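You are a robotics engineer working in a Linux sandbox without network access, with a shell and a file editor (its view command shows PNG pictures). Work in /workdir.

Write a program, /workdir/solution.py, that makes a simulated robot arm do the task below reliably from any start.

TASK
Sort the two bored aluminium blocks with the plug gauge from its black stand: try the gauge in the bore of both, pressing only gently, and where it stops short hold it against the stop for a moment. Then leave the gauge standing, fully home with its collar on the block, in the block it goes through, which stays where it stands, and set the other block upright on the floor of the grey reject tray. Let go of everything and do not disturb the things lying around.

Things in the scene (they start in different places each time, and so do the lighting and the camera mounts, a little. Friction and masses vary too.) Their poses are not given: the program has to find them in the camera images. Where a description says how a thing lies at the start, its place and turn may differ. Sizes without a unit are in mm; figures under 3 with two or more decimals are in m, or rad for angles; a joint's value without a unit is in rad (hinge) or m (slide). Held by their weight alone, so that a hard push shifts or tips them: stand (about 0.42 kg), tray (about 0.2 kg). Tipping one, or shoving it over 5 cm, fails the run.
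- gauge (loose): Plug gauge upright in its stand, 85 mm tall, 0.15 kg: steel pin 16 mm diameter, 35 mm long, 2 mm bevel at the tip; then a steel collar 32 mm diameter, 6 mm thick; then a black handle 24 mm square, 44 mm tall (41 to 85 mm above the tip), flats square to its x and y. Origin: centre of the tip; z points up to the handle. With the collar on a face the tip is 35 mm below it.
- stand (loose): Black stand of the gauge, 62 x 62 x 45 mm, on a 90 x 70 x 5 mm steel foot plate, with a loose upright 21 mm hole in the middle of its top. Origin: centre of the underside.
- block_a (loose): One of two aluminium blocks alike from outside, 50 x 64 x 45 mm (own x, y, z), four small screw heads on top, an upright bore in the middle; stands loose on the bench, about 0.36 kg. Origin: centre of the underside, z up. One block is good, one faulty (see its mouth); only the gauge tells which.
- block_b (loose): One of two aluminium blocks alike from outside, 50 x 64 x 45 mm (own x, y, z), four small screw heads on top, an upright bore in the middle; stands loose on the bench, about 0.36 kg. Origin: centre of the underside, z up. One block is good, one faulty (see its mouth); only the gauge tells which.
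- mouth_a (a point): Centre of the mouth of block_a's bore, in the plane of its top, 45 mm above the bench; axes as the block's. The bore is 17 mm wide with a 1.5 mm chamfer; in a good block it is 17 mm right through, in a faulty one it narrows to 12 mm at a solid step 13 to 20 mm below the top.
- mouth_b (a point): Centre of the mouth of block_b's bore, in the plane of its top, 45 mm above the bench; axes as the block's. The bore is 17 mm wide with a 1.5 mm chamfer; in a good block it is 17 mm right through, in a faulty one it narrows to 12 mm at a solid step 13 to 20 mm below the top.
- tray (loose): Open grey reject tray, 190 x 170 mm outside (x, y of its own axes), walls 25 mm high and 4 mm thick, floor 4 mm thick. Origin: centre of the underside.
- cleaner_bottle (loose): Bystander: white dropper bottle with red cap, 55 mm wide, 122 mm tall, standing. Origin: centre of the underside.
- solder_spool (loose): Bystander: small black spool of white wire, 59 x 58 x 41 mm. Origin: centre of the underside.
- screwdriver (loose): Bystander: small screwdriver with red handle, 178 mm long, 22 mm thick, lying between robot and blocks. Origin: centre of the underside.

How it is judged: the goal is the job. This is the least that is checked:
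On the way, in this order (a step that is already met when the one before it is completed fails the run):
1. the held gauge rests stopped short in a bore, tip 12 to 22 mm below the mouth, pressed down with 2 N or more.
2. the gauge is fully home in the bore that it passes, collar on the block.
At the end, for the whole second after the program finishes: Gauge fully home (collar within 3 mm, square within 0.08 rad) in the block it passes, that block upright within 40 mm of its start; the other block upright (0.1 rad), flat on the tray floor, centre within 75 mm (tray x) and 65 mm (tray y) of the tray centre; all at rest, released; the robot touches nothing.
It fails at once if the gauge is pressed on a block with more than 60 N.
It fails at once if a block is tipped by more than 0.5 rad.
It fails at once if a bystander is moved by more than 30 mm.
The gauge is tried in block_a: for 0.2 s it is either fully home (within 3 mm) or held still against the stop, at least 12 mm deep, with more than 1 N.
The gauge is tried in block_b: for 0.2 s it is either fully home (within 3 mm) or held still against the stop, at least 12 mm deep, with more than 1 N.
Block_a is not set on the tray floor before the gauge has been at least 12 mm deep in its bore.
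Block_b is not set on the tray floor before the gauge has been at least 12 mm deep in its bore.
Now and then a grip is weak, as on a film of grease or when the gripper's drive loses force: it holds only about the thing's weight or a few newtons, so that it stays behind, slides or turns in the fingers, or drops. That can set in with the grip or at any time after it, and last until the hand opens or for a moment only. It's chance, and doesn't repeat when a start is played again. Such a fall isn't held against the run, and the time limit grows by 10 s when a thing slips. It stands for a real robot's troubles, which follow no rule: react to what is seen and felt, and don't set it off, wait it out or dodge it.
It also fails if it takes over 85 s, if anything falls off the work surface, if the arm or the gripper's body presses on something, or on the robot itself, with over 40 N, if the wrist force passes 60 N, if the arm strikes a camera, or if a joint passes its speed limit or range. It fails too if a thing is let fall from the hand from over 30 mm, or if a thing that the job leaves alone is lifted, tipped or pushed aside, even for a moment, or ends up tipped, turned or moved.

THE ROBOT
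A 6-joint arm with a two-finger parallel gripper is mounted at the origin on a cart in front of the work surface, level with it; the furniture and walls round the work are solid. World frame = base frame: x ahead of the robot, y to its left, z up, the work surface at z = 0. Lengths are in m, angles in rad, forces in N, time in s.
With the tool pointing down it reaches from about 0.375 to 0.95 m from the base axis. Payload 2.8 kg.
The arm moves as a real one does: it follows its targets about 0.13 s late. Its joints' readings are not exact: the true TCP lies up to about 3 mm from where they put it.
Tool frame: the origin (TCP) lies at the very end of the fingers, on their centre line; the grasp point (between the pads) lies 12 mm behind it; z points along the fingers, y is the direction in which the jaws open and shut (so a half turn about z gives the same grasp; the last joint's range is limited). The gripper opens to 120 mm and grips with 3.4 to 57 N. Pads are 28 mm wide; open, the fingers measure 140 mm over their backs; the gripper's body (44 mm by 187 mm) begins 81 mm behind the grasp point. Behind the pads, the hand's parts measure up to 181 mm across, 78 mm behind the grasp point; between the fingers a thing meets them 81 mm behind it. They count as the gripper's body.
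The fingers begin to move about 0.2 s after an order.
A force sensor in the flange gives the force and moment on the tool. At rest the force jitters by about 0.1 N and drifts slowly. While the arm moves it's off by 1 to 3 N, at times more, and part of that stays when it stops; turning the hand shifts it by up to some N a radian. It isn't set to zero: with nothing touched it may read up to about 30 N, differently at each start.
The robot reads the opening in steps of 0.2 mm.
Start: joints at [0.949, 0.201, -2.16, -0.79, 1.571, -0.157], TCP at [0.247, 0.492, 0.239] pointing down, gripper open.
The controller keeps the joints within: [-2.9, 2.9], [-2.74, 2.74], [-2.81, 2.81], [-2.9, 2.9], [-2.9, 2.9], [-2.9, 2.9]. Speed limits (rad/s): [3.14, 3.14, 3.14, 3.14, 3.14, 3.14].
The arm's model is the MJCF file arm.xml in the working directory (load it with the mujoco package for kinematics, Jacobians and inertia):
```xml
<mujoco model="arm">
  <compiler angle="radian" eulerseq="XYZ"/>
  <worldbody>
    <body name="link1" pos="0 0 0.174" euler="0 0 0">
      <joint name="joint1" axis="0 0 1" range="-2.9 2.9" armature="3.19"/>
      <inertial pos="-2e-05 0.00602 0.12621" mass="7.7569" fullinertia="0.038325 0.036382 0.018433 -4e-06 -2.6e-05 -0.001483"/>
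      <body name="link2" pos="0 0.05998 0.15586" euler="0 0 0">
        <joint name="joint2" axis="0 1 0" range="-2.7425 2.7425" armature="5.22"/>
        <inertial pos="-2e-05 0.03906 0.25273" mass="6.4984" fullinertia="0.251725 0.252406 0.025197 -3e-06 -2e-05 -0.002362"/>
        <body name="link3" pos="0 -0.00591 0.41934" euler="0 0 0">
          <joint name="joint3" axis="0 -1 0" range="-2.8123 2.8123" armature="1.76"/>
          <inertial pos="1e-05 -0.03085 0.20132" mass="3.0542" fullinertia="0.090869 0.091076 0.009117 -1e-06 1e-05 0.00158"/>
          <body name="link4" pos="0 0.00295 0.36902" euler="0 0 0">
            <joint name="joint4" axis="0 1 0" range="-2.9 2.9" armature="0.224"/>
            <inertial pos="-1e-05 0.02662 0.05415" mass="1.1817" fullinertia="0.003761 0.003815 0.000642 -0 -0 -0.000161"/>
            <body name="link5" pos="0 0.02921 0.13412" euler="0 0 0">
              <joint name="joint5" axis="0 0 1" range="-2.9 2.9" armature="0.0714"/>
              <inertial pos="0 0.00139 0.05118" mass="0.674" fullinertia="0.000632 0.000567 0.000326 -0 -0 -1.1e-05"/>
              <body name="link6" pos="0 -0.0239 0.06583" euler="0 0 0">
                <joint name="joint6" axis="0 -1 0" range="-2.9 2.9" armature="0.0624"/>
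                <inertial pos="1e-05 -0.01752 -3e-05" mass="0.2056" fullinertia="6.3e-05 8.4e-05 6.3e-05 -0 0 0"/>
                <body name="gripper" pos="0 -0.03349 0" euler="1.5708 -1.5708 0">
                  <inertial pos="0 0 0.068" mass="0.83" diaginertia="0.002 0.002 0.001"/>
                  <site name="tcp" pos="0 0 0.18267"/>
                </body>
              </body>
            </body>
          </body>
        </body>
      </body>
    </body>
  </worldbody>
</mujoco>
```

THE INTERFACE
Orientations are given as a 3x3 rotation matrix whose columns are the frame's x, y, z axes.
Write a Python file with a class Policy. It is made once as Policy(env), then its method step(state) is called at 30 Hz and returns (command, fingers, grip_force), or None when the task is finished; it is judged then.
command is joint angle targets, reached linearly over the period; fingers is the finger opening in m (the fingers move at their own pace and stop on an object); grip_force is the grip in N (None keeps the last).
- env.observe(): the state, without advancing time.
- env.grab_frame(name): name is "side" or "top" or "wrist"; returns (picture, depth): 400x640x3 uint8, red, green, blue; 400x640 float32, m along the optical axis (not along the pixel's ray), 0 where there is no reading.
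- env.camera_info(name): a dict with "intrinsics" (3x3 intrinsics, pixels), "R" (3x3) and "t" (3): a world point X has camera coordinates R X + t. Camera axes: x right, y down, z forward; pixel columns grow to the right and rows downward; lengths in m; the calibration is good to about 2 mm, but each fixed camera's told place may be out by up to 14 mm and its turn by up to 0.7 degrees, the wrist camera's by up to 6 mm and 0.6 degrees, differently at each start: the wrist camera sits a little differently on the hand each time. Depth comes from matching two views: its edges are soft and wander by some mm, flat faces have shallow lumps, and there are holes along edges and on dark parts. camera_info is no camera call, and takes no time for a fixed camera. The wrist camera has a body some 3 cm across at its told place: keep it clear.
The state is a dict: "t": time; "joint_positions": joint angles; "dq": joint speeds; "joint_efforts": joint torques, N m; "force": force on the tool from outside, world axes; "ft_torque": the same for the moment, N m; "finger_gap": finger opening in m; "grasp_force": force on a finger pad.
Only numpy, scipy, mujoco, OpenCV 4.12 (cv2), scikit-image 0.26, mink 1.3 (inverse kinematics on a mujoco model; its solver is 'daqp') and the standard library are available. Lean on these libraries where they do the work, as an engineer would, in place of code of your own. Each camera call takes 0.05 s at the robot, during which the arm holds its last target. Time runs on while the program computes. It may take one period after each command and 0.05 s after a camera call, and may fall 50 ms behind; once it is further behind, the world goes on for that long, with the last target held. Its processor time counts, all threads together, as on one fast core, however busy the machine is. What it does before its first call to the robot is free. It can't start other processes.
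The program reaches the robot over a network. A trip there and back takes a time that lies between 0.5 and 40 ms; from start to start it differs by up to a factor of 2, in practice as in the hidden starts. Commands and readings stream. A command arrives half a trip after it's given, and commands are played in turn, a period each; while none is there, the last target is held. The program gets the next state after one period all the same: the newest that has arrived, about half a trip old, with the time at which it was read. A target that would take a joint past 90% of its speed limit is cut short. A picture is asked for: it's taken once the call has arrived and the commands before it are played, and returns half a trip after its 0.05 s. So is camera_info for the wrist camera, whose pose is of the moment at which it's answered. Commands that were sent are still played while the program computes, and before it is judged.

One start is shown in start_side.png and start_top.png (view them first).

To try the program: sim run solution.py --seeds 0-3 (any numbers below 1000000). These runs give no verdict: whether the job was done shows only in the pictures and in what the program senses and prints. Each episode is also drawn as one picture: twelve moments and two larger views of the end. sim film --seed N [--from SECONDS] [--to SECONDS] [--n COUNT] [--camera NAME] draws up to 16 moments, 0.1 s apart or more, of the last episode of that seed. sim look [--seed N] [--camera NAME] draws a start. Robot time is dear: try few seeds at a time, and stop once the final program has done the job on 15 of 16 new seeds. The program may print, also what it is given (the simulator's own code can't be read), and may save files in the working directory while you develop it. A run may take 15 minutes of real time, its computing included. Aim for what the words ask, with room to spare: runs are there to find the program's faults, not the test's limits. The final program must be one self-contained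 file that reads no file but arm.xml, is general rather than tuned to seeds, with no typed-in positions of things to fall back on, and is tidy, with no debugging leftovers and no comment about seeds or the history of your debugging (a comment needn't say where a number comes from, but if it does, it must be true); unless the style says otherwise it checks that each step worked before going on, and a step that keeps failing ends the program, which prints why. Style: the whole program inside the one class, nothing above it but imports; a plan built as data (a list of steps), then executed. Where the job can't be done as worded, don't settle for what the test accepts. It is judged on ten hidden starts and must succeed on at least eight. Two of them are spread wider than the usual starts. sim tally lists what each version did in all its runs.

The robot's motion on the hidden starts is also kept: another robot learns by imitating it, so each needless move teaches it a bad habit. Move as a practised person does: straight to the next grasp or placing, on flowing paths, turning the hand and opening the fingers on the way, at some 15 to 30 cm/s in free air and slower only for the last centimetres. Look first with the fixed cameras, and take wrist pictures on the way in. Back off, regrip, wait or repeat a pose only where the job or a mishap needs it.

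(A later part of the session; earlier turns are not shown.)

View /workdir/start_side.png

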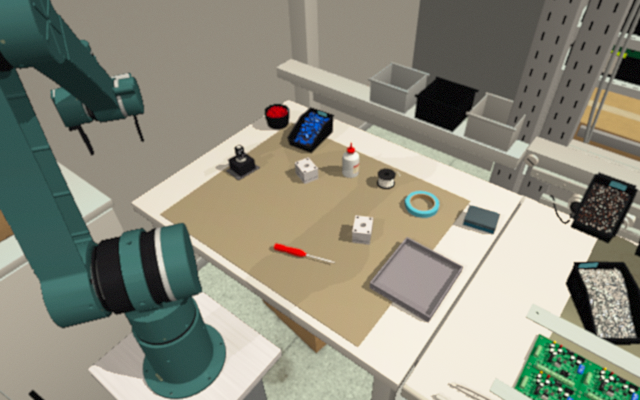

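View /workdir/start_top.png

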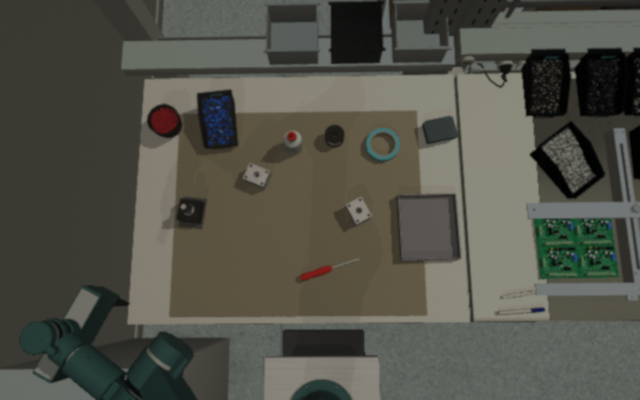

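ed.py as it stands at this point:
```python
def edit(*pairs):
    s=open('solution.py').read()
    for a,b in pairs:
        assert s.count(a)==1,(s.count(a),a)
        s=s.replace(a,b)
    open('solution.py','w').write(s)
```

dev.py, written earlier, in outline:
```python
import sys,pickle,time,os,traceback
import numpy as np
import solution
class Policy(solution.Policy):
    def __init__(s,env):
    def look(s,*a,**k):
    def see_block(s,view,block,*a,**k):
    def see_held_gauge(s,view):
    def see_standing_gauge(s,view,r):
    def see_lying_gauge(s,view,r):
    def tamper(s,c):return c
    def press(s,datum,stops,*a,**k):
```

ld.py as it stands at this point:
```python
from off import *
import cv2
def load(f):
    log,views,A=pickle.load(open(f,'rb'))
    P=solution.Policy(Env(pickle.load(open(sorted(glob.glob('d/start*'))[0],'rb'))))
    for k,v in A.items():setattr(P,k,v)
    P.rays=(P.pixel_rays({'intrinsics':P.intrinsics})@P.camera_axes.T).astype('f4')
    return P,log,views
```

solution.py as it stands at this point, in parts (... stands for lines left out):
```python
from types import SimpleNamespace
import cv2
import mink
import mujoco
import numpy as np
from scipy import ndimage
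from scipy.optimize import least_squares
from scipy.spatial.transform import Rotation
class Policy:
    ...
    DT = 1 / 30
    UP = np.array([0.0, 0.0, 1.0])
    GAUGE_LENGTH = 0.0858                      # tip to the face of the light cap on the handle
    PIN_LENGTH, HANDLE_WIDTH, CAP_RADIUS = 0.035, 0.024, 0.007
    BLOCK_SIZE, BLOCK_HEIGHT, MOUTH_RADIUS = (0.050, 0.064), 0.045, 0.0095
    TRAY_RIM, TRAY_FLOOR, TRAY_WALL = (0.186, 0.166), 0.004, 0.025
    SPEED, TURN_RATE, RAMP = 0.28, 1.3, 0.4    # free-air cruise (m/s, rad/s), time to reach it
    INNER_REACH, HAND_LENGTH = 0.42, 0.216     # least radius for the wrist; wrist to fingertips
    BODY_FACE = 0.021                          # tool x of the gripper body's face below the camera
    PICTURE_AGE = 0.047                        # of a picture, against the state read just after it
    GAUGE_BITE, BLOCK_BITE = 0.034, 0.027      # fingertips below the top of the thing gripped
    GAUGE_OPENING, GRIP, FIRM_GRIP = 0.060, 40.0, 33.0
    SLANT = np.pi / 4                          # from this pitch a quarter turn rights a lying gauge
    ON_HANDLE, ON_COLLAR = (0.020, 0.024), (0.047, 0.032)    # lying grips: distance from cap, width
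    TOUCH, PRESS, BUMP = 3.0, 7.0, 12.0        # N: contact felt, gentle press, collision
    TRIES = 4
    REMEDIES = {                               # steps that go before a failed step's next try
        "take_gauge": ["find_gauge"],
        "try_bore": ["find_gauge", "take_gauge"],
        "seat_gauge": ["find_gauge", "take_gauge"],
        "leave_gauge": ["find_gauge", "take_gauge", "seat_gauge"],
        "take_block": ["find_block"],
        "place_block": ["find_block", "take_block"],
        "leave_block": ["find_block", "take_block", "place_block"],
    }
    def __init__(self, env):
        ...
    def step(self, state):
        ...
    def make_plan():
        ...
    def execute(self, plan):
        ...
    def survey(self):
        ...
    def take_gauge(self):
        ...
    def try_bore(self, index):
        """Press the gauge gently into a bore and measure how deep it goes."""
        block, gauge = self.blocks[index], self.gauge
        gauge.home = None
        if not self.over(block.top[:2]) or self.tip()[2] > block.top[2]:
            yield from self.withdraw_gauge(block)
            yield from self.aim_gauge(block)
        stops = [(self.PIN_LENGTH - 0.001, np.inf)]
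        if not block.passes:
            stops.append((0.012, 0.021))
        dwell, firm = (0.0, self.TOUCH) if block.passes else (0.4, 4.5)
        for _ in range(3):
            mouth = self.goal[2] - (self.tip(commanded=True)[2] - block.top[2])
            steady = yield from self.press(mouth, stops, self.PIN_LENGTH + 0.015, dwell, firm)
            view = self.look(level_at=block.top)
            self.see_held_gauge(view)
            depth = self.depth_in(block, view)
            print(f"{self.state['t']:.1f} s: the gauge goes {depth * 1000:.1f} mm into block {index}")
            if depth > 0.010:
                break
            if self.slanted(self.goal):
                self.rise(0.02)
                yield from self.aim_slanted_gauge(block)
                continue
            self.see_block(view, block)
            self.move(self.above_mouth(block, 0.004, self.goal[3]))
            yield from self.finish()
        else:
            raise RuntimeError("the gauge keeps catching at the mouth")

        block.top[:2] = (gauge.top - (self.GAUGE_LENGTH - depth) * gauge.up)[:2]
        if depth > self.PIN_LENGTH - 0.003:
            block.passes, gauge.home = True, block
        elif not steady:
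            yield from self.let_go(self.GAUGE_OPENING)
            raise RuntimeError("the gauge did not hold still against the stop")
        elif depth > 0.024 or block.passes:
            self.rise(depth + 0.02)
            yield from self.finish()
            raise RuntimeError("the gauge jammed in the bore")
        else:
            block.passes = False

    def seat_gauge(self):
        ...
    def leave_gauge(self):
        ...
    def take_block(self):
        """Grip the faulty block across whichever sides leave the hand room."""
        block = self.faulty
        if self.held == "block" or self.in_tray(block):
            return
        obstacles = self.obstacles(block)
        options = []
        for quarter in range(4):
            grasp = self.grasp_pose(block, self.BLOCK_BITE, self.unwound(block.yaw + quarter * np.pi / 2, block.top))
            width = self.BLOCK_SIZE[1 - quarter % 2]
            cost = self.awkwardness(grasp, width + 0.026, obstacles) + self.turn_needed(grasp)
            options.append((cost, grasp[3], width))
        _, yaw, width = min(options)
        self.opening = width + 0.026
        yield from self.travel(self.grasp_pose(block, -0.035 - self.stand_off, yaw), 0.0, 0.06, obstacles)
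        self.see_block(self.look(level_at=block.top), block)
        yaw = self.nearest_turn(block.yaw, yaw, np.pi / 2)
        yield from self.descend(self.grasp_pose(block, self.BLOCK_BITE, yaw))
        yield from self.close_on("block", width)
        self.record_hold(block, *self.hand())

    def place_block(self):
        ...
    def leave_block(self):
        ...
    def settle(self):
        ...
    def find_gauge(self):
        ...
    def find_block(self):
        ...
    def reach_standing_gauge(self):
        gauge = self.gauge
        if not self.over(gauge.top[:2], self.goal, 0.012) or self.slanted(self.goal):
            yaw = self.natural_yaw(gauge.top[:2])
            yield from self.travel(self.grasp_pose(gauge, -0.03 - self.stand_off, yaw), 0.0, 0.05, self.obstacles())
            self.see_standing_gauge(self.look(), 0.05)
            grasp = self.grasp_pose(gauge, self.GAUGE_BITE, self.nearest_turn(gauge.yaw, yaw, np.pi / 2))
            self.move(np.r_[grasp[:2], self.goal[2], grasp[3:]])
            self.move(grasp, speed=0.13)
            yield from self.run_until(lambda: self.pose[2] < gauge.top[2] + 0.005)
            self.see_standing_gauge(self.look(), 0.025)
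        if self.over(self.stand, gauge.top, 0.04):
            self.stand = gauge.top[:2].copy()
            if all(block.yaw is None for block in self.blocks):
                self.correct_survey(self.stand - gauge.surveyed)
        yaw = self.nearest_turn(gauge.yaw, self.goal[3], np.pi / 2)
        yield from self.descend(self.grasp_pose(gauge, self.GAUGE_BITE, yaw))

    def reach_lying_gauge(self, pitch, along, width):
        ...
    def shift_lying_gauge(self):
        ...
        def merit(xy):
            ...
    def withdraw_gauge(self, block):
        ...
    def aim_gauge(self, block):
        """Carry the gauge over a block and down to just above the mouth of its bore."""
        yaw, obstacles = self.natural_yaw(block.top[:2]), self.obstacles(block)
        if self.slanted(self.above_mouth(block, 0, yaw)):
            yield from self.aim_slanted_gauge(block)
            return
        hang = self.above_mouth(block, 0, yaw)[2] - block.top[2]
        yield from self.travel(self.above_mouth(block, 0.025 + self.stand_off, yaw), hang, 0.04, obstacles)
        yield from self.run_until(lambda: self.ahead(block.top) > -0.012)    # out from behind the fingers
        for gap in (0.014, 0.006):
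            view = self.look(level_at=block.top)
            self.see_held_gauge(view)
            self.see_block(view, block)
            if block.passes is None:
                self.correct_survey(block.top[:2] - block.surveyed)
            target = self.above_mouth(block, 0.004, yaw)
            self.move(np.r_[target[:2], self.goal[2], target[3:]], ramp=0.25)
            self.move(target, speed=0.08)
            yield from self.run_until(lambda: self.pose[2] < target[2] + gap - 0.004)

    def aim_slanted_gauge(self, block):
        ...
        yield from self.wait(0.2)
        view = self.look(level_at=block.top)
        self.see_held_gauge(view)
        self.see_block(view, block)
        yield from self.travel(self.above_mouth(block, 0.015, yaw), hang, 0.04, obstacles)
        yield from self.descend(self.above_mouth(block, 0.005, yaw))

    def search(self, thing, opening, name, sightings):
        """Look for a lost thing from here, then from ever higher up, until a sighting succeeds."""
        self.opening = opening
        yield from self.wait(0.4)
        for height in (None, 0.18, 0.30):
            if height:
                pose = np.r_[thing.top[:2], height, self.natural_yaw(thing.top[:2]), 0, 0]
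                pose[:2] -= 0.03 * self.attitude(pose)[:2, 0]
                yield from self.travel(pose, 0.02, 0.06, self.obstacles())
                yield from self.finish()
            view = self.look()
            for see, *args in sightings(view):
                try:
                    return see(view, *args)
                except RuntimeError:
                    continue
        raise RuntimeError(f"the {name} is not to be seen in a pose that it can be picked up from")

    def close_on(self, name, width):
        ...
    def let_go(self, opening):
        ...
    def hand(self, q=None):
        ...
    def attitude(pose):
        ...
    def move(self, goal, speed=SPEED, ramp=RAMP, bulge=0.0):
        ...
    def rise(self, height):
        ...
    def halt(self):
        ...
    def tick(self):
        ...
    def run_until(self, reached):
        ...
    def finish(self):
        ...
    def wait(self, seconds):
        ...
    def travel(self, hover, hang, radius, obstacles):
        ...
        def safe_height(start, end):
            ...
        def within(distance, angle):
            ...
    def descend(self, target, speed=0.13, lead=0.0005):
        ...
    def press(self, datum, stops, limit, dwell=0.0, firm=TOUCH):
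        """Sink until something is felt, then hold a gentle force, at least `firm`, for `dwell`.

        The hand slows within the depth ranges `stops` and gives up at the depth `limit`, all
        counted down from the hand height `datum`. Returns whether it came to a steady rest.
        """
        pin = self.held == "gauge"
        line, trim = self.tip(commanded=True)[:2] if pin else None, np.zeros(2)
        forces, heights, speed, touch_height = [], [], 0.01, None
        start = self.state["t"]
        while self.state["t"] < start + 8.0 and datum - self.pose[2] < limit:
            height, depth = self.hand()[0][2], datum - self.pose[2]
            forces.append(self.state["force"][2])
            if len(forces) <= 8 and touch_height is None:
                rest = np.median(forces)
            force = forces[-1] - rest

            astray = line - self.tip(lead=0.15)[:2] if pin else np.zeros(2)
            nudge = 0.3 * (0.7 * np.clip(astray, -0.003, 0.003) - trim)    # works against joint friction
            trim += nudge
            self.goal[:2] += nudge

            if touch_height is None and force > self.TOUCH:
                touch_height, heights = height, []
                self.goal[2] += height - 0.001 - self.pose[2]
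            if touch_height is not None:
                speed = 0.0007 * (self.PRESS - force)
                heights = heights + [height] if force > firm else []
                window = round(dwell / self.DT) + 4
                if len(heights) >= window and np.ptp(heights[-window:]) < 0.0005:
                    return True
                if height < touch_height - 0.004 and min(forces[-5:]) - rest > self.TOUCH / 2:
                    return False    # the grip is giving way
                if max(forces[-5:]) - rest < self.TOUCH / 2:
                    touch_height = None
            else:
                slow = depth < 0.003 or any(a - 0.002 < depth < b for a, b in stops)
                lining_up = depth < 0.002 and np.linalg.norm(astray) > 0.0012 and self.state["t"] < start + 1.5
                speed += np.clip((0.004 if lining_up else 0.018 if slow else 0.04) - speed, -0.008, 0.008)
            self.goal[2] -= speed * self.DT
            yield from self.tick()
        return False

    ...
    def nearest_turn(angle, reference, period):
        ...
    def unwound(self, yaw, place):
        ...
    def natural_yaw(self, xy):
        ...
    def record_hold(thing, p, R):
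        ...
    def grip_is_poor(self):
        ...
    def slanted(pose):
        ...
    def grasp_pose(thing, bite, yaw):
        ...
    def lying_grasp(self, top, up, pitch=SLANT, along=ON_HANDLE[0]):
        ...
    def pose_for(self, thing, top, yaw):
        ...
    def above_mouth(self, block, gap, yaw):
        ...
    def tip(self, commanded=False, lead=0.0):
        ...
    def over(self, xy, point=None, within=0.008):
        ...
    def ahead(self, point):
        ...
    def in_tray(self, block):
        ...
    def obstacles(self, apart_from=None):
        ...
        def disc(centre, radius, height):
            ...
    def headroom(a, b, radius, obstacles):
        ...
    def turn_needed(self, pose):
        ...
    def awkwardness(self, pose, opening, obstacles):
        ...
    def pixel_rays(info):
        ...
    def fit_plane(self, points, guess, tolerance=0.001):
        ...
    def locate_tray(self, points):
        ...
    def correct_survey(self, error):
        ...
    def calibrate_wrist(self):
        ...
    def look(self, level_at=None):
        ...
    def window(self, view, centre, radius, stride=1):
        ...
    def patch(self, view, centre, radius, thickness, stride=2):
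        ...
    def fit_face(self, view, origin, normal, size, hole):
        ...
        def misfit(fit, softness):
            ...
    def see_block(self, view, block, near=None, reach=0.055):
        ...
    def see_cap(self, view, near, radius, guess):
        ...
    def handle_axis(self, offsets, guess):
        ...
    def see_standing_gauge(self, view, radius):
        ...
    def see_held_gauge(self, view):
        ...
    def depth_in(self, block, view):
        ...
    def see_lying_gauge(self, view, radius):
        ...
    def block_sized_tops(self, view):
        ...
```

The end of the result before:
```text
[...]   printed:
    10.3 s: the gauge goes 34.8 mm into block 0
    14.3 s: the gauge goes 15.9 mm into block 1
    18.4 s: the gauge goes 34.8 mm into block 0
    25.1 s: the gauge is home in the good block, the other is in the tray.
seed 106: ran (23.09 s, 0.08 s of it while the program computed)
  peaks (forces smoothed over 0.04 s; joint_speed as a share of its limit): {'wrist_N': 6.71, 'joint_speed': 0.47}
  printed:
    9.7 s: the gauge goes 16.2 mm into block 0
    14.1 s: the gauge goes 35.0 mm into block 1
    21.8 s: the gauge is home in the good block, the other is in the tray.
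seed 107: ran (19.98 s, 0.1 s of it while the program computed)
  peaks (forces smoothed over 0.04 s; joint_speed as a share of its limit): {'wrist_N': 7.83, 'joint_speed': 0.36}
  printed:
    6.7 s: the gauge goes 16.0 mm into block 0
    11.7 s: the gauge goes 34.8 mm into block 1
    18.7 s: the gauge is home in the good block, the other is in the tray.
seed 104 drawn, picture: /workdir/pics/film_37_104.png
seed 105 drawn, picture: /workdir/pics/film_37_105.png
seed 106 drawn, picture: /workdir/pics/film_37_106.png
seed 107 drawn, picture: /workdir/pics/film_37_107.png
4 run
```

```bash
cd /workdir; sim film --seed 103 --from 1.3 --to 4.6 --n 12 --camera wrist; python - <<'E'
import cv2,numpy as np
I=[cv2.imread(f'pics/film_{33 if n<104 else 37}_{n}.png')[675:] for n in range(100,108)]
cv2.imwrite('m.png',cv2.resize(np.vstack([np.hstack(I[k:k+2]) for k in(0,2,4,6)]),None,fx=.8,fy=.8,interpolation=cv2.INTER_AREA))
E
cp $(ls -t pics/part*|head -1) m2.png
```

View /workdir/m2.png

View /workdir/m.png

```text
picture: /workdir/pics/part_1_103.png
```

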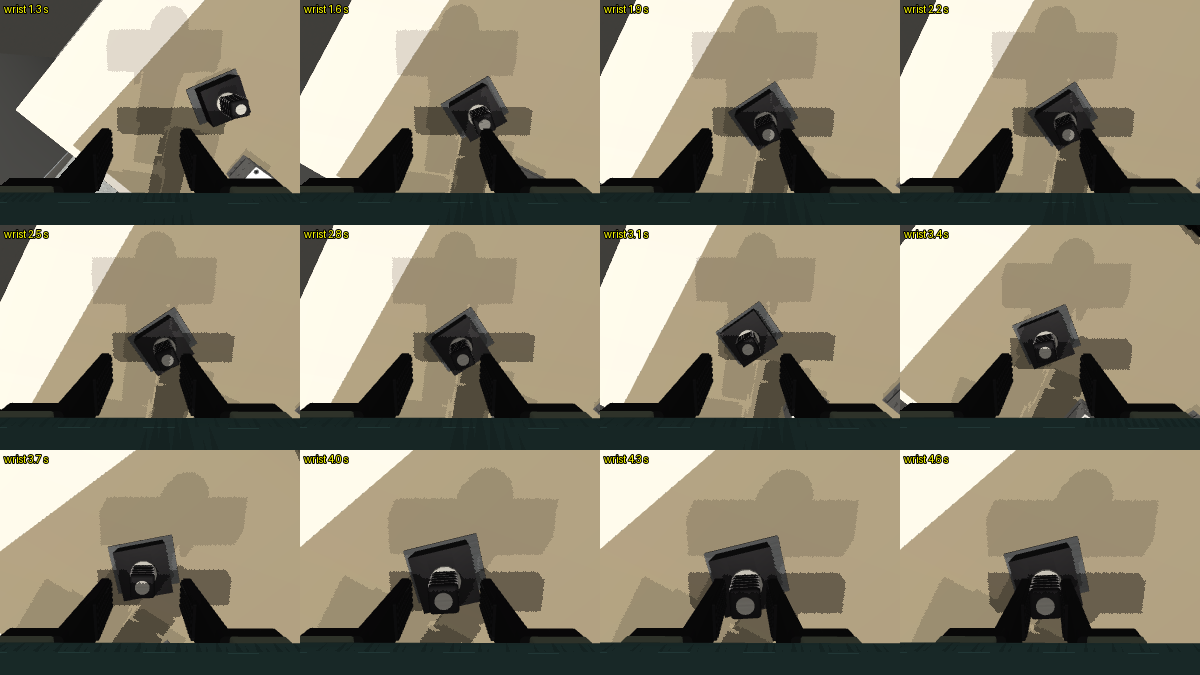

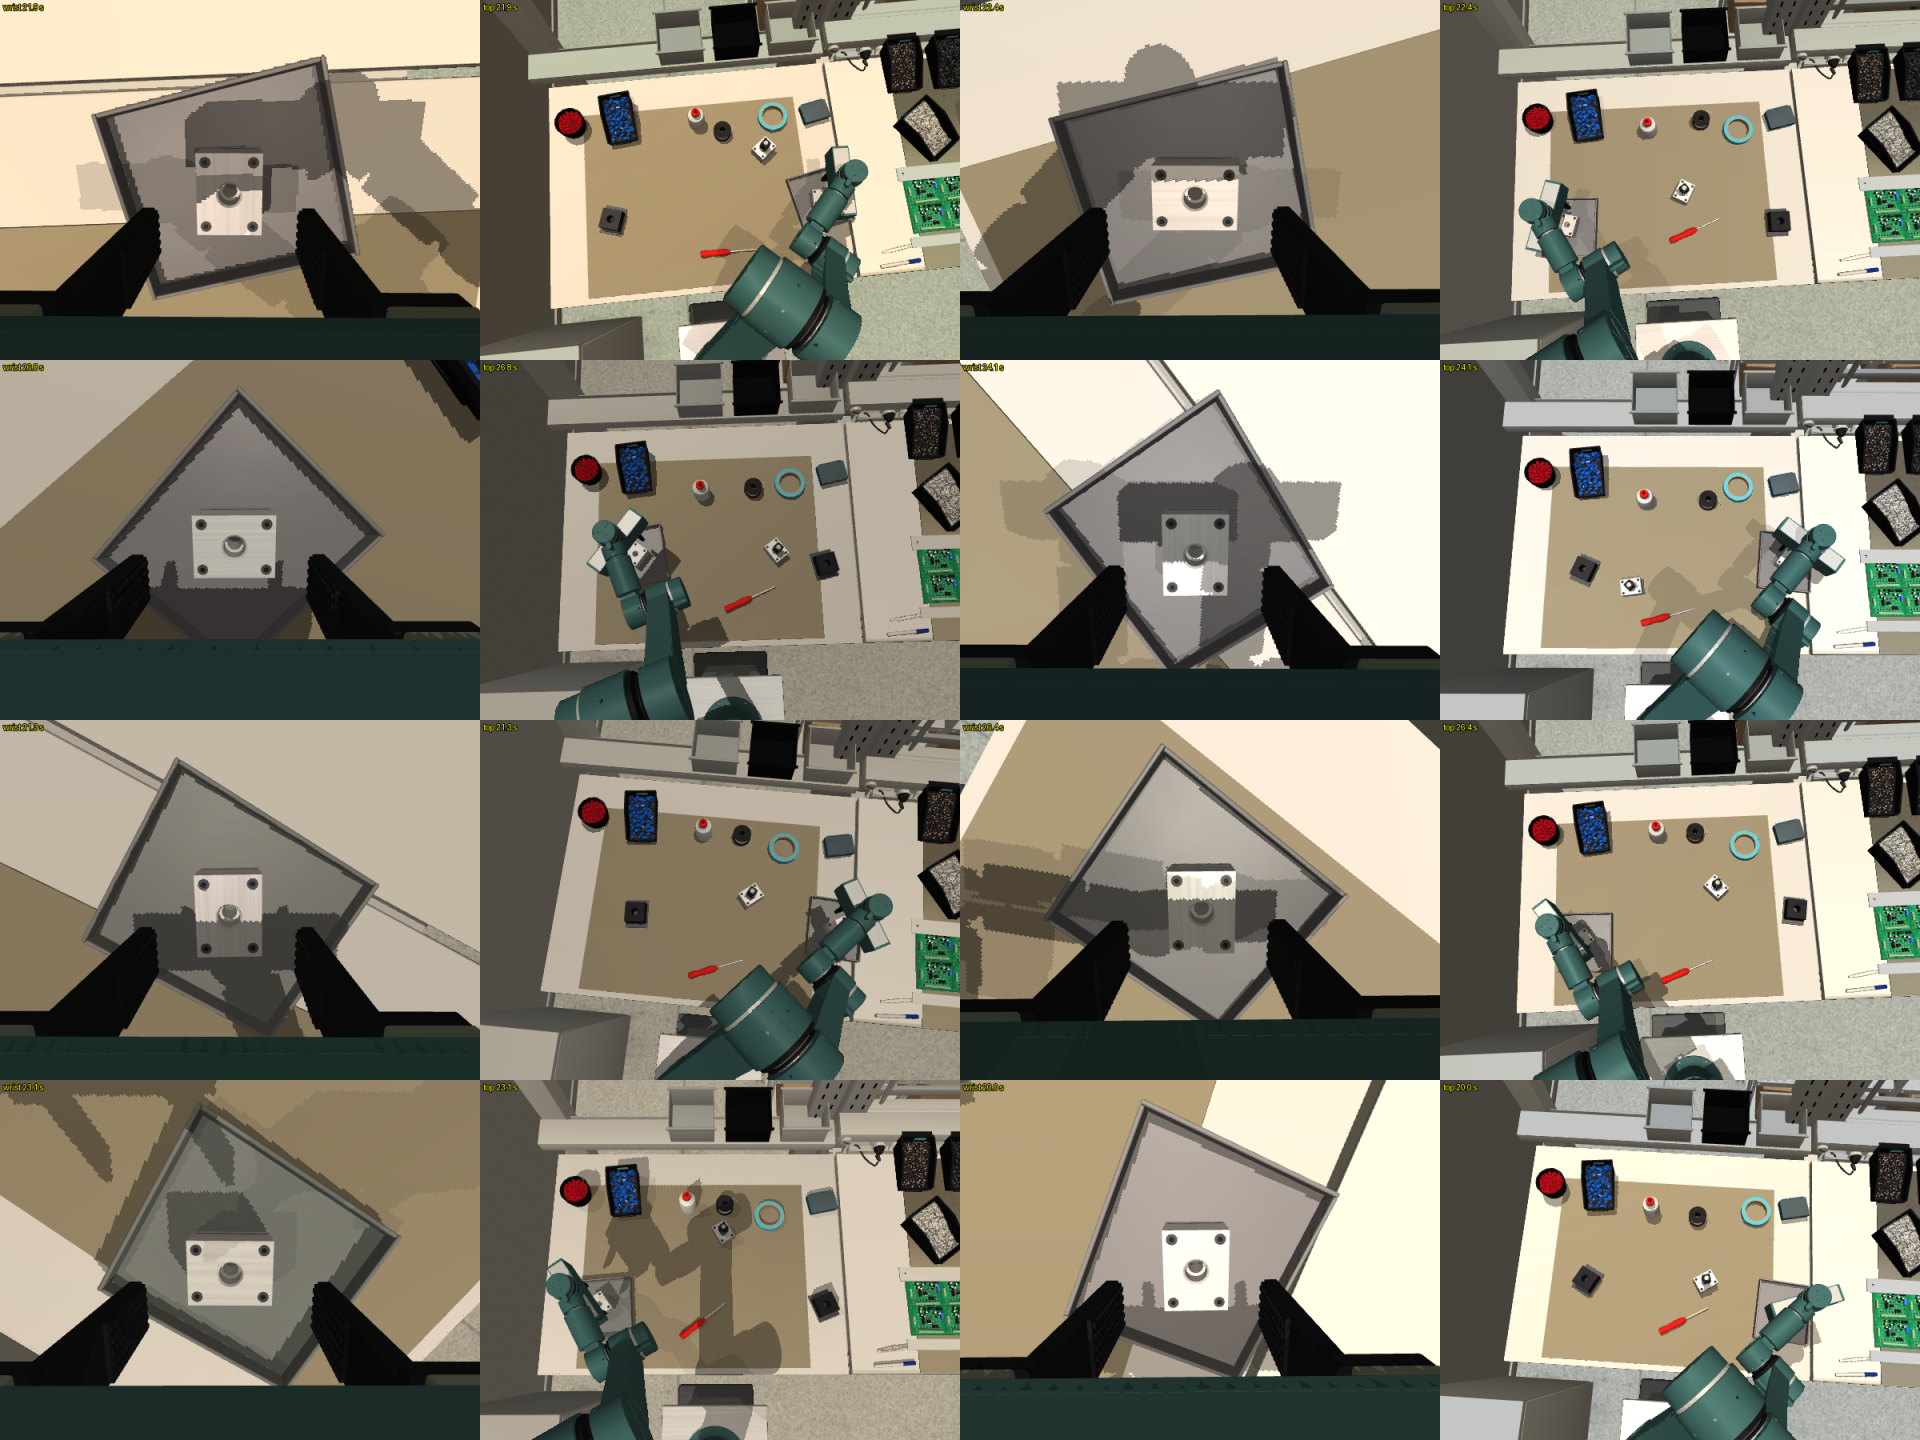

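```bash
cd /workdir; python - <<'E'
from ed import edit
edit(
("            self.see_standing_gauge(self.look(), 0.05)\n","            yield from self.glance(self.see_standing_gauge, 0.05)\n"),
("            self.see_standing_gauge(self.look(), 0.025)\n","            yield from self.glance(self.see_standing_gauge, 0.025)\n"),
("        self.see_block(self.look(level_at=block.top), block)\n","        yield from self.glance(self.see_block, block, level_at=block.top)\n"),
("""            view = self.look(level_at=block.top)
            self.see_held_gauge(view)
            self.see_block(view, block)
            if block.passes is None:""","""            view = yield from self.glance(self.see_block, block, level_at=block.top)
            self.see_held_gauge(view)
            if block.passes is None:"""),
("""    def search(self""",'''    def glance(self, see, *args, level_at=None):
        """Sight a target on the way in; if a finger hides it, look again a little further on."""
        for more in (True, False):
            view = self.look(level_at)
            try:
                see(view, *args)
                return view
            except RuntimeError:
                if not more:
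                    raise
            yield from self.wait(0.17)

    def search(self'''),
)
E
cat > i_weak.py <<'E'
import sys
sys.path.insert(0,'/workdir')
import dev
class Policy(dev.Policy):
    n=0
    def tamper(s,c):
        if s.n==0 and s.held=='gauge' and s.blocks[0].passes is not None and s.tip()[2]>.034:s.n=1;print('INJECT',s.state['t'])
        if s.n==1:
            if c[1]>0:s.n=2
            else:return c[0],c[1],8.
        return c
E
sim run i_weak.py --seeds 103 | grep -v '^       \(held\|block\)'
```

```text
seed 103: ran (24.51 s, 0.09 s of it while the program computed)
  peaks (forces smoothed over 0.04 s; joint_speed as a share of its limit): {'wrist_N': 15.32, 'joint_speed': 0.34}
  printed:
       gauge 1.87 [504.3 300.2  98.6] [-0.007 -0.013  1.   ] 0.988
       gauge 2.29 [504.2 299.6  97.8] [0.006 0.009 1.   ] 0.946
       entry err 1.6 max 1.9 dur 2.57
    7.7 s: the gauge goes 34.6 mm into block 0
    INJECT 8.1167
       entry err 0.7 max 1.4 dur 1.73
    11.3 s: the gauge goes 15.8 mm into block 1
       gauge 12.09 [557.1   3.5 118.5] [-0.014 -0.008  1.   ] 1.935
       entry err 0.5 max 1.5 dur 1.6
    16.4 s: the gauge goes 34.6 mm into block 0
    23.2 s: the gauge is home in the good block, the other is in the tray.
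    /workdir/d/r_1799224117.48.pkl
seed 103 drawn, picture: /workdir/pics/film_38_103.png
1 run
```

```bash
cd /workdir; python - <<'E'
from ld import *
P,log,views=load('d/r_1799224117.48.pkl')
F=np.array([l[0]['force'] for l in log]);from scipy.ndimage import median_filter
d=np.linalg.norm(F-median_filter(F,(61,1)),axis=1);i=d.argmax()
for l in log[i-12:i+12]:
    p,R=P.hand(l[0]['joint_positions']);print(round(l[0]['t'],2),(p*1e3).round(1),(l[1]*1e3).round(1),l[0]['force'].round(1),round(l[0]['finger_gap'],4),round(l[0]['grasp_force'],1))
E
sed -i "s/and s.tip()\[2\]>.034//" i_weak.py; sim run i_weak.py --seeds 104 | grep -v '^       \(held\|block\)'
```

```text
15.88 [444.1 145.8  79.5] [443.9 145.8  73.6 674.5  -3.1  -4.3] [ 1.4 -0.7  9.9] 0.0243 40.0
15.92 [444.  145.8  78.1] [444.  145.8  72.2 674.5  -3.1  -4.3] [ 1.6 -0.7  9.7] 0.0243 40.0
15.95 [443.9 145.8  76.8] [444.1 145.9  70.9 674.5  -3.1  -4.3] [ 1.5 -0.7  9.8] 0.0243 40.0
15.98 [443.8 145.7  75.4] [444.3 145.9  69.6 674.5  -3.1  -4.3] [ 1.9 -1.3  9.6] 0.0243 40.0
16.02 [443.7 145.7  74. ] [444.4 145.9  68.2 674.5  -3.1  -4.3] [ 2.1 -1.2  9.8] 0.0243 40.0
16.05 [443.6 145.7  72.6] [444.5 145.9  66.9 674.5  -3.1  -4.3] [ 1.7 -1.   9.8] 0.0243 40.0
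16.08 [443.4 145.8  71.2] [444.7 145.8  65.8 674.5  -3.1  -4.3] [ 1.5 -0.2 10. ] 0.0243 40.0
16.12 [443.3 145.8  69.8] [444.7 145.8  65.  674.5  -3.1  -4.3] [ 2.  -0.2  9.5] 0.0243 40.0
16.15 [443.1 145.8  68.4] [444.8 145.8  64.4 674.5  -3.1  -4.3] [ 2.2 -0.1 10.2] 0.0243 40.0
16.18 [442.9 145.7  67. ] [445.2 145.9  63.8 674.5  -3.1  -4.3] [ 2.1 -0.7 10. ] 0.0243 40.0
16.22 [443.3 145.7  66.5] [444.2 145.9  65.7 674.5  -3.1  -4.3] [-1.4 -1.8 22.5] 0.0243 40.0
16.25 [444.3 145.8  66.5] [443.5 145.6  65.9 674.5  -3.1  -4.3] [-3.5 -1.8 26.9] 0.0243 40.0
16.28 [445.1 146.   66.5] [443.  145.5  66.2 674.5  -3.1  -4.3] [-2.7 -1.8 29. ] 0.0243 40.0
16.32 [445.4 146.   66.5] [443.1 145.5  66.7 674.5  -3.1  -4.3] [-0.5 -1.6 24.2] 0.0243 40.0
16.4 [445.3 146.   66.5] [443.1 145.5  66.7 674.5  -3.1  -4.3] [-0.1 -1.5 23. ] 0.0243 40.0
16.43 [445.3 146.   66.5] [443.1 145.5  66.7 674.5  -3.1  -4.3] [-0.4 -1.5 23.3] 0.0243 40.0
16.47 [445.3 146.   66.5] [443.1 145.5  66.7 674.5  -3.1  -4.3] [-0.1 -1.5 23.2] 0.0243 40.0
16.5 [445.3 146.   66.5] [443.1 145.5  66.7 674.5  -3.1  -4.3] [-0.3 -1.4 23.6] 0.0243 40.0
16.53 [445.3 146.   66.5] [443.1 145.5  66.7 674.5  -3.1  -4.3] [-0.1 -1.7 23.2] 0.0243 40.0
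16.57 [445.3 146.   66.5] [443.1 145.5  66.7 674.5  -3.1  -4.3] [-0.6 -1.8 23.3] 0.0243 40.0
16.6 [444.4 145.7  65.6] [443.1 145.5  66.7 674.5  -3.1  -4.3] [ 2.2 -1.2 10. ] 0.0274 0.0
16.63 [443.2 145.5  64.7] [443.1 145.5  66.7 674.5  -3.1  -4.3] [ 0.9 -1.   9.1] 0.0338 0.0
16.67 [443.7 145.7  65.3] [443.1 145.5  66.8 674.5  -3.1  -4.3] [ 0.9 -0.4 11.3] 0.0419 0.0
16.7 [444.9 145.9  66. ] [443.1 145.5  67.2 674.5  -3.1  -4.3] [ 2.6 -0.3 12.3] 0.0502 0.0
seed 104: ran (23.84 s, 0.09 s of it while the program computed)
  peaks (forces smoothed over 0.04 s; joint_speed as a share of its limit): {'wrist_N': 10.71, 'joint_speed': 0.34}
  printed:
       gauge 1.68 [510.7 278.2  97. ] [0.005 0.008 1.   ] 0.023
       gauge 2.14 [509.4 278.6  96.7] [-0.006  0.     1.   ] 0.097
       entry err 1.5 max 1.8 dur 2.33
    7.3 s: the gauge goes 16.2 mm into block 0
    INJECT 7.2833
       entry err 0.0 max 0.0 dur 0.57
    8.2 s, try_bore: the grip on the gauge gave as it was lifted
       gauge 9.09 [629.6 163.2 115.6] [-0.08   0.017  0.997] -0.147
       entry err 0.2 max 1.1 dur 2.47
    14.8 s: the gauge goes 34.9 mm into block 1
    22.5 s: the gauge is home in the good block, the other is in the tray.
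    /workdir/d/r_1799224264.74.pkl
seed 104 drawn, picture: /workdir/pics/film_39_104.png
1 run
```

```bash
cd /workdir; python - <<'E'
from ed import edit
edit(("any(a - 0.002 < depth < b for a, b in stops)","any(a - 0.006 < depth < b for a, b in stops)"))
E
for r in 200-203 204-207 208-211 212-215; do sim run solution.py --seeds $r | grep -v 'drawn\|printed'; done | sed 's/(forces smoothed.*limit)//'
```

```text
seed 200: ran (22.78 s, 0.09 s of it while the program computed)
  peaks : {'wrist_N': 8.28, 'joint_speed': 0.5}
    4.0 s, try_bore: the grip on the gauge gave as it was lifted
    9.5 s: the gauge goes 16.1 mm into block 0
    14.4 s: the gauge goes 35.0 mm into block 1
    21.5 s: the gauge is home in the good block, the other is in the tray.
seed 201: ran (22.45 s, 0.09 s of it while the program computed)
  peaks : {'wrist_N': 6.83, 'joint_speed': 0.37}
    7.7 s: the gauge goes 15.8 mm into block 0
    13.5 s: the gauge goes 34.6 mm into block 1
    21.1 s: the gauge is home in the good block, the other is in the tray.
seed 202: ran (26.42 s, 0.09 s of it while the program computed)
  peaks : {'wrist_N': 6.68, 'joint_speed': 0.38}
    10.4 s: the gauge goes 34.9 mm into block 0
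    14.6 s: the gauge goes 16.1 mm into block 1
    18.4 s: the gauge goes 34.8 mm into block 0
    25.1 s: the gauge is home in the good block, the other is in the tray.
seed 203: ran (22.36 s, 0.1 s of it while the program computed)
  peaks : {'wrist_N': 6.92, 'joint_speed': 0.22}
    7.2 s: the gauge goes 16.4 mm into block 0
    12.9 s: the gauge goes 35.1 mm into block 1
    21.1 s: the gauge is home in the good block, the other is in the tray.
4 run
seed 204: ran (20.82 s, 0.1 s of it while the program computed)
  peaks : {'wrist_N': 8.14, 'joint_speed': 0.51}
    7.3 s: the gauge goes 16.2 mm into block 0
    12.0 s: the gauge goes 34.9 mm into block 1
    19.5 s: the gauge is home in the good block, the other is in the tray.
seed 205: ran (21.33 s, 0.1 s of it while the program computed)
  peaks : {'wrist_N': 7.5, 'joint_speed': 0.48}
    7.7 s: the gauge goes 16.3 mm into block 0
    13.1 s: the gauge goes 35.1 mm into block 1
    20.0 s: the gauge is home in the good block, the other is in the tray.
seed 206: ran (21.54 s, 0.1 s of it while the program computed)
  peaks : {'wrist_N': 8.61, 'joint_speed': 0.23}
    7.3 s: the gauge goes 16.0 mm into block 0
    12.6 s: the gauge goes 34.7 mm into block 1
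    20.2 s: the gauge is home in the good block, the other is in the tray.
seed 207: ran (26.25 s, 0.07 s of it while the program computed)
  peaks : {'wrist_N': 7.55, 'joint_speed': 0.33}
    9.8 s: the gauge goes 35.0 mm into block 0
    13.9 s: the gauge goes 16.4 mm into block 1
    18.2 s: the gauge goes 35.2 mm into block 0
    24.9 s: the gauge is home in the good block, the other is in the tray.
4 run
seed 208: ran (25.85 s, 0.12 s of it while the program computed)
  peaks : {'wrist_N': 7.07, 'joint_speed': 0.24}
    9.6 s: the gauge goes 35.1 mm into block 0
    13.9 s: the gauge goes 16.4 mm into block 1
    17.4 s: the gauge goes 35.0 mm into block 0
    24.6 s: the gauge is home in the good block, the other is in the tray.
seed 209: ran (22.42 s, 0.11 s of it while the program computed)
  peaks : {'wrist_N': 7.22, 'joint_speed': 0.28}
    9.1 s: the gauge goes 16.1 mm into block 0
    13.9 s: the gauge goes 35.0 mm into block 1
    21.1 s: the gauge is home in the good block, the other is in the tray.
seed 210: ran (23.85 s, 0.11 s of it while the program computed)
  peaks : {'wrist_N': 8.24, 'joint_speed': 0.35}
    8.7 s: the gauge goes 16.3 mm into block 0
    14.6 s: the gauge goes 35.0 mm into block 1
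    22.6 s: the gauge is home in the good block, the other is in the tray.
seed 211: ran (26.05 s, 0.12 s of it while the program computed)
  peaks : {'wrist_N': 7.9, 'joint_speed': 0.34}
    10.1 s: the gauge goes 34.9 mm into block 0
    14.0 s: the gauge goes 16.3 mm into block 1
    17.8 s: the gauge goes 35.0 mm into block 0
    24.8 s: the gauge is home in the good block, the other is in the tray.
4 run
seed 212: ran (28.17 s, 0.11 s of it while the program computed)
  peaks : {'wrist_N': 7.46, 'joint_speed': 0.34}
    4.1 s, try_bore: the grip on the gauge gave as it was lifted
    10.8 s: the gauge goes 34.9 mm into block 0
    15.3 s: the gauge goes 16.2 mm into block 1
    19.9 s: the gauge goes 34.8 mm into block 0
    26.9 s: the gauge is home in the good block, the other is in the tray.
seed 213: ran (26.53 s, 0.12 s of it while the program computed)
  peaks : {'wrist_N': 7.97, 'joint_speed': 0.35}
    7.8 s: the gauge goes 34.9 mm into block 0
    12.0 s: the gauge goes 16.0 mm into block 1
    15.7 s: the gauge goes 34.8 mm into block 0
    19.2 s, place_block: the block slipped from the fingers
    25.2 s: the gauge is home in the good block, the other is in the tray.
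seed 214: ran (21.4 s, 0.08 s of it while the program computed)
  peaks : {'wrist_N': 7.32, 'joint_speed': 0.25}
    7.2 s: the gauge goes 16.6 mm into block 0
    12.1 s: the gauge goes 35.2 mm into block 1
    20.1 s: the gauge is home in the good block, the other is in the tray.
seed 215: ran (21.08 s, 0.11 s of it while the program computed)
  peaks : {'wrist_N': 6.52, 'joint_speed': 0.35}
    8.2 s: the gauge goes 16.2 mm into block 0
    12.9 s: the gauge goes 34.9 mm into block 1
    19.8 s: the gauge is home in the good block, the other is in the tray.
4 run
```

```bash
cd /workdir; python - <<'E'
import cv2,numpy as np,glob
I=[cv2.imread(glob.glob(f'pics/film_*_{n}.png')[0])[675:] for n in range(200,216)]
I=[np.hstack([i[:,60:540],i[:,660:1140]]) for i in I]
cv2.imwrite('m.png',cv2.resize(np.vstack([np.hstack(I[k:k+3] if k<15 else [I[15],0*I[0],0*I[0]]) for k in range(0,16,3)]),None,fx=.68,fy=.68,interpolation=cv2.INTER_AREA))
E
sim film --seed 213 --from 17.6 --to 22.5 --n 12 --camera wrist; cp $(ls -t pics/part*|head -1) m2.png; sim tally solution.py | tail -12; python -m pyflakes solution.py 2>/dev/null; grep -n -i 'seed\|debug' solution.py; wc -l solution.py
```

View /workdir/m.png

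View /workdir/m2.png

```text
picture: /workdir/pics/part_2_213.png
version 3, dev.py: 6 runs, on seeds 0-5; peak wrist force 11 N, highest fall 0 mm, largest shift of a thing to be left alone 2 mm
version 4, i_gdrop.py: 2 runs, on seeds 4-5; peak wrist force 10 N, highest fall 36 mm, largest shift of a thing to be left alone 0 mm
version 5, i_bdrop.py: 1 runs, on seeds 6; peak wrist force 8 N, highest fall 11 mm, largest shift of a thing to be left alone 2 mm
version 6, i_gdrop.py: 6 runs, on seeds 6-9; peak wrist force 43 N, highest fall 72 mm, largest shift of a thing to be left alone 3 mm
version 7, i_bdrop.py: 1 runs, on seeds 4; peak wrist force 8 N, highest fall 32 mm, largest shift of a thing to be left alone 0 mm
version 8, i_gstay.py: 1 runs, on seeds 10; peak wrist force 6 N, highest fall 0 mm, largest shift of a thing to be left alone 1 mm
version 9, i_gstay2.py: 1 runs, on seeds 11; peak wrist force 6 N, highest fall 0 mm, largest shift of a thing to be left alone 0 mm
version 10, i_bstay.py: 1 runs, on seeds 12; peak wrist force 7 N, highest fall 0 mm, largest shift of a thing to be left alone 2 mm
version 11, solution.py: 8 runs, on seeds 100-107; peak wrist force 13 N, highest fall 0 mm, largest shift of a thing to be left alone 3 mm
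version 12, i_weak.py: 1 runs, on seeds 103; peak wrist force 15 N, highest fall 0 mm, largest shift of a thing to be left alone 2 mm
version 13, i_weak.py: 1 runs, on seeds 104; peak wrist force 11 N, highest fall 0 mm, largest shift of a thing to be left alone 0 mm
version 14, solution.py as it stands: 16 runs, on seeds 200-215; peak wrist force 9 N, highest fall 0 mm, largest shift of a thing to be left alone 3 mm
988 solution.py
```

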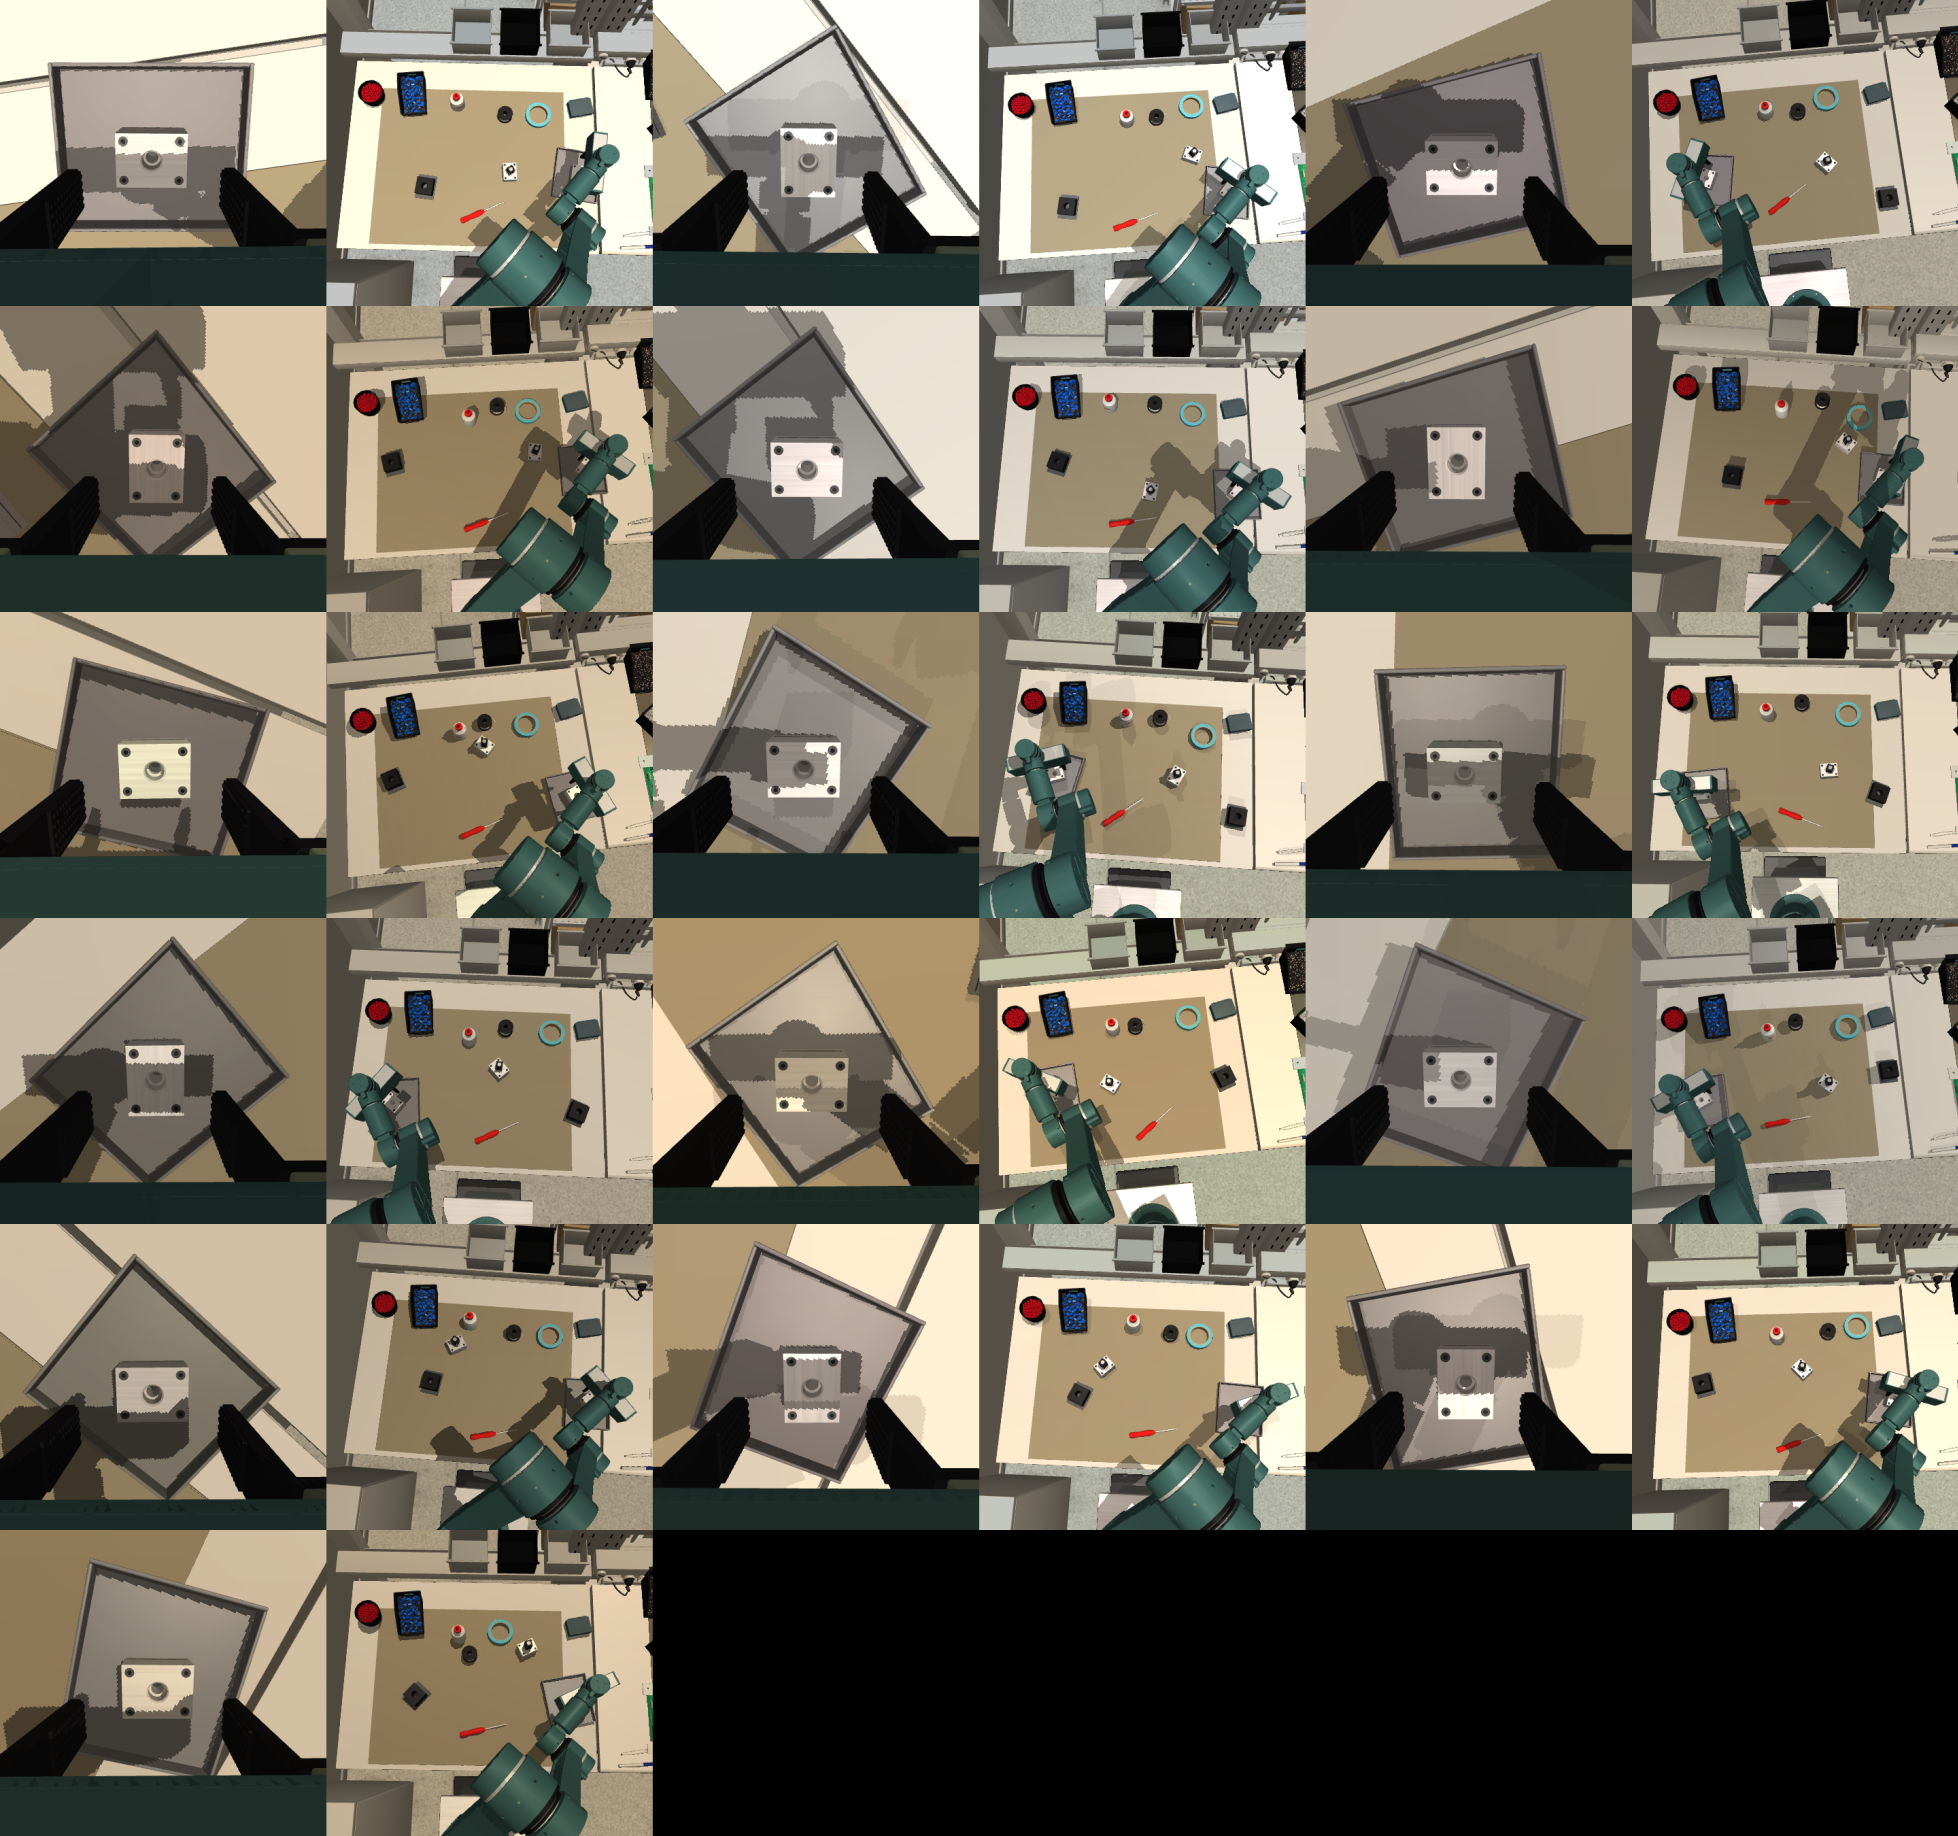

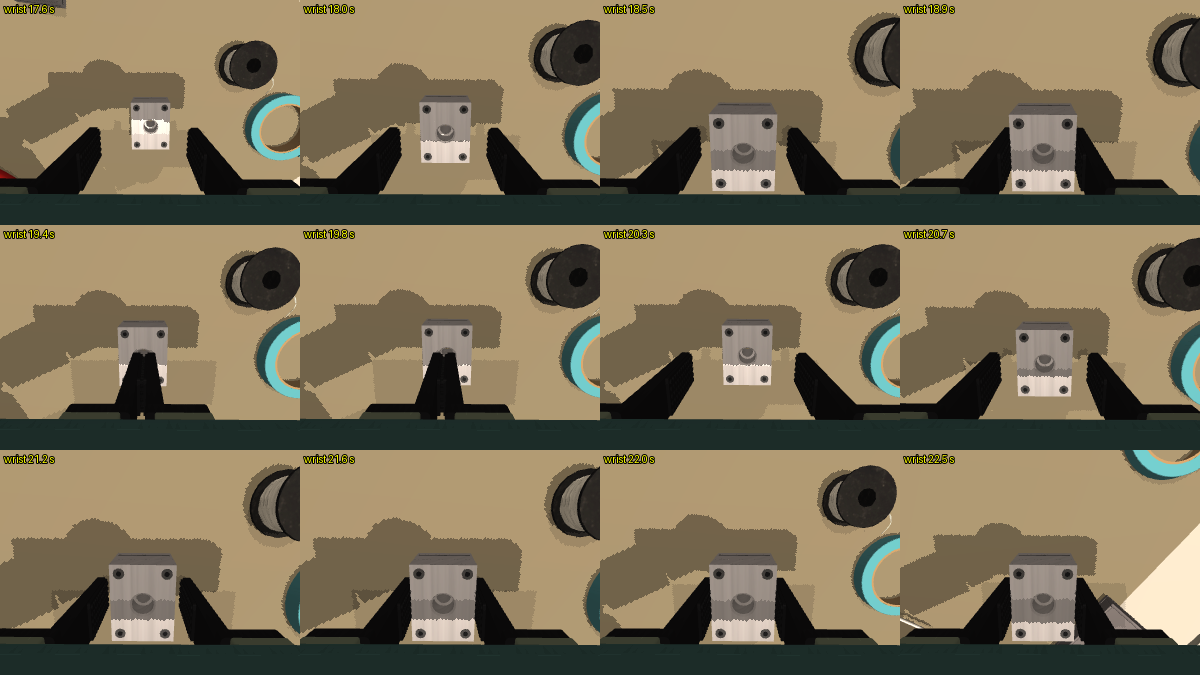

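```bash
cd /workdir; sim tally | head -4; mkdir -p dev && mv a.py b.py c.py e.py v.py ed.py ld.py off.py pl.py base.py probe.py dev.py inj.py i_*.py m*.png d dev/; rm -rf __pycache__; ls; sim tally | tail -1
```

```text
versions 1-2: 10 runs
version 3, dev.py: 6 runs, on seeds 0-5; peak wrist force 11 N, highest fall 0 mm, largest shift of a thing to be left alone 2 mm
version 4, i_gdrop.py: 2 runs, on seeds 4-5; peak wrist force 10 N, highest fall 36 mm, largest shift of a thing to be left alone 0 mm
version 5, i_bdrop.py: 1 runs, on seeds 6; peak wrist force 8 N, highest fall 11 mm, largest shift of a thing to be left alone 2 mm
arm.xml
dev
pics
solution.py
start_side.png
start_top.png
version 14, solution.py as it stands: 16 runs, on seeds 200-215; peak wrist force 9 N, highest fall 0 mm, largest shift of a thing to be left alone 3 mm
```

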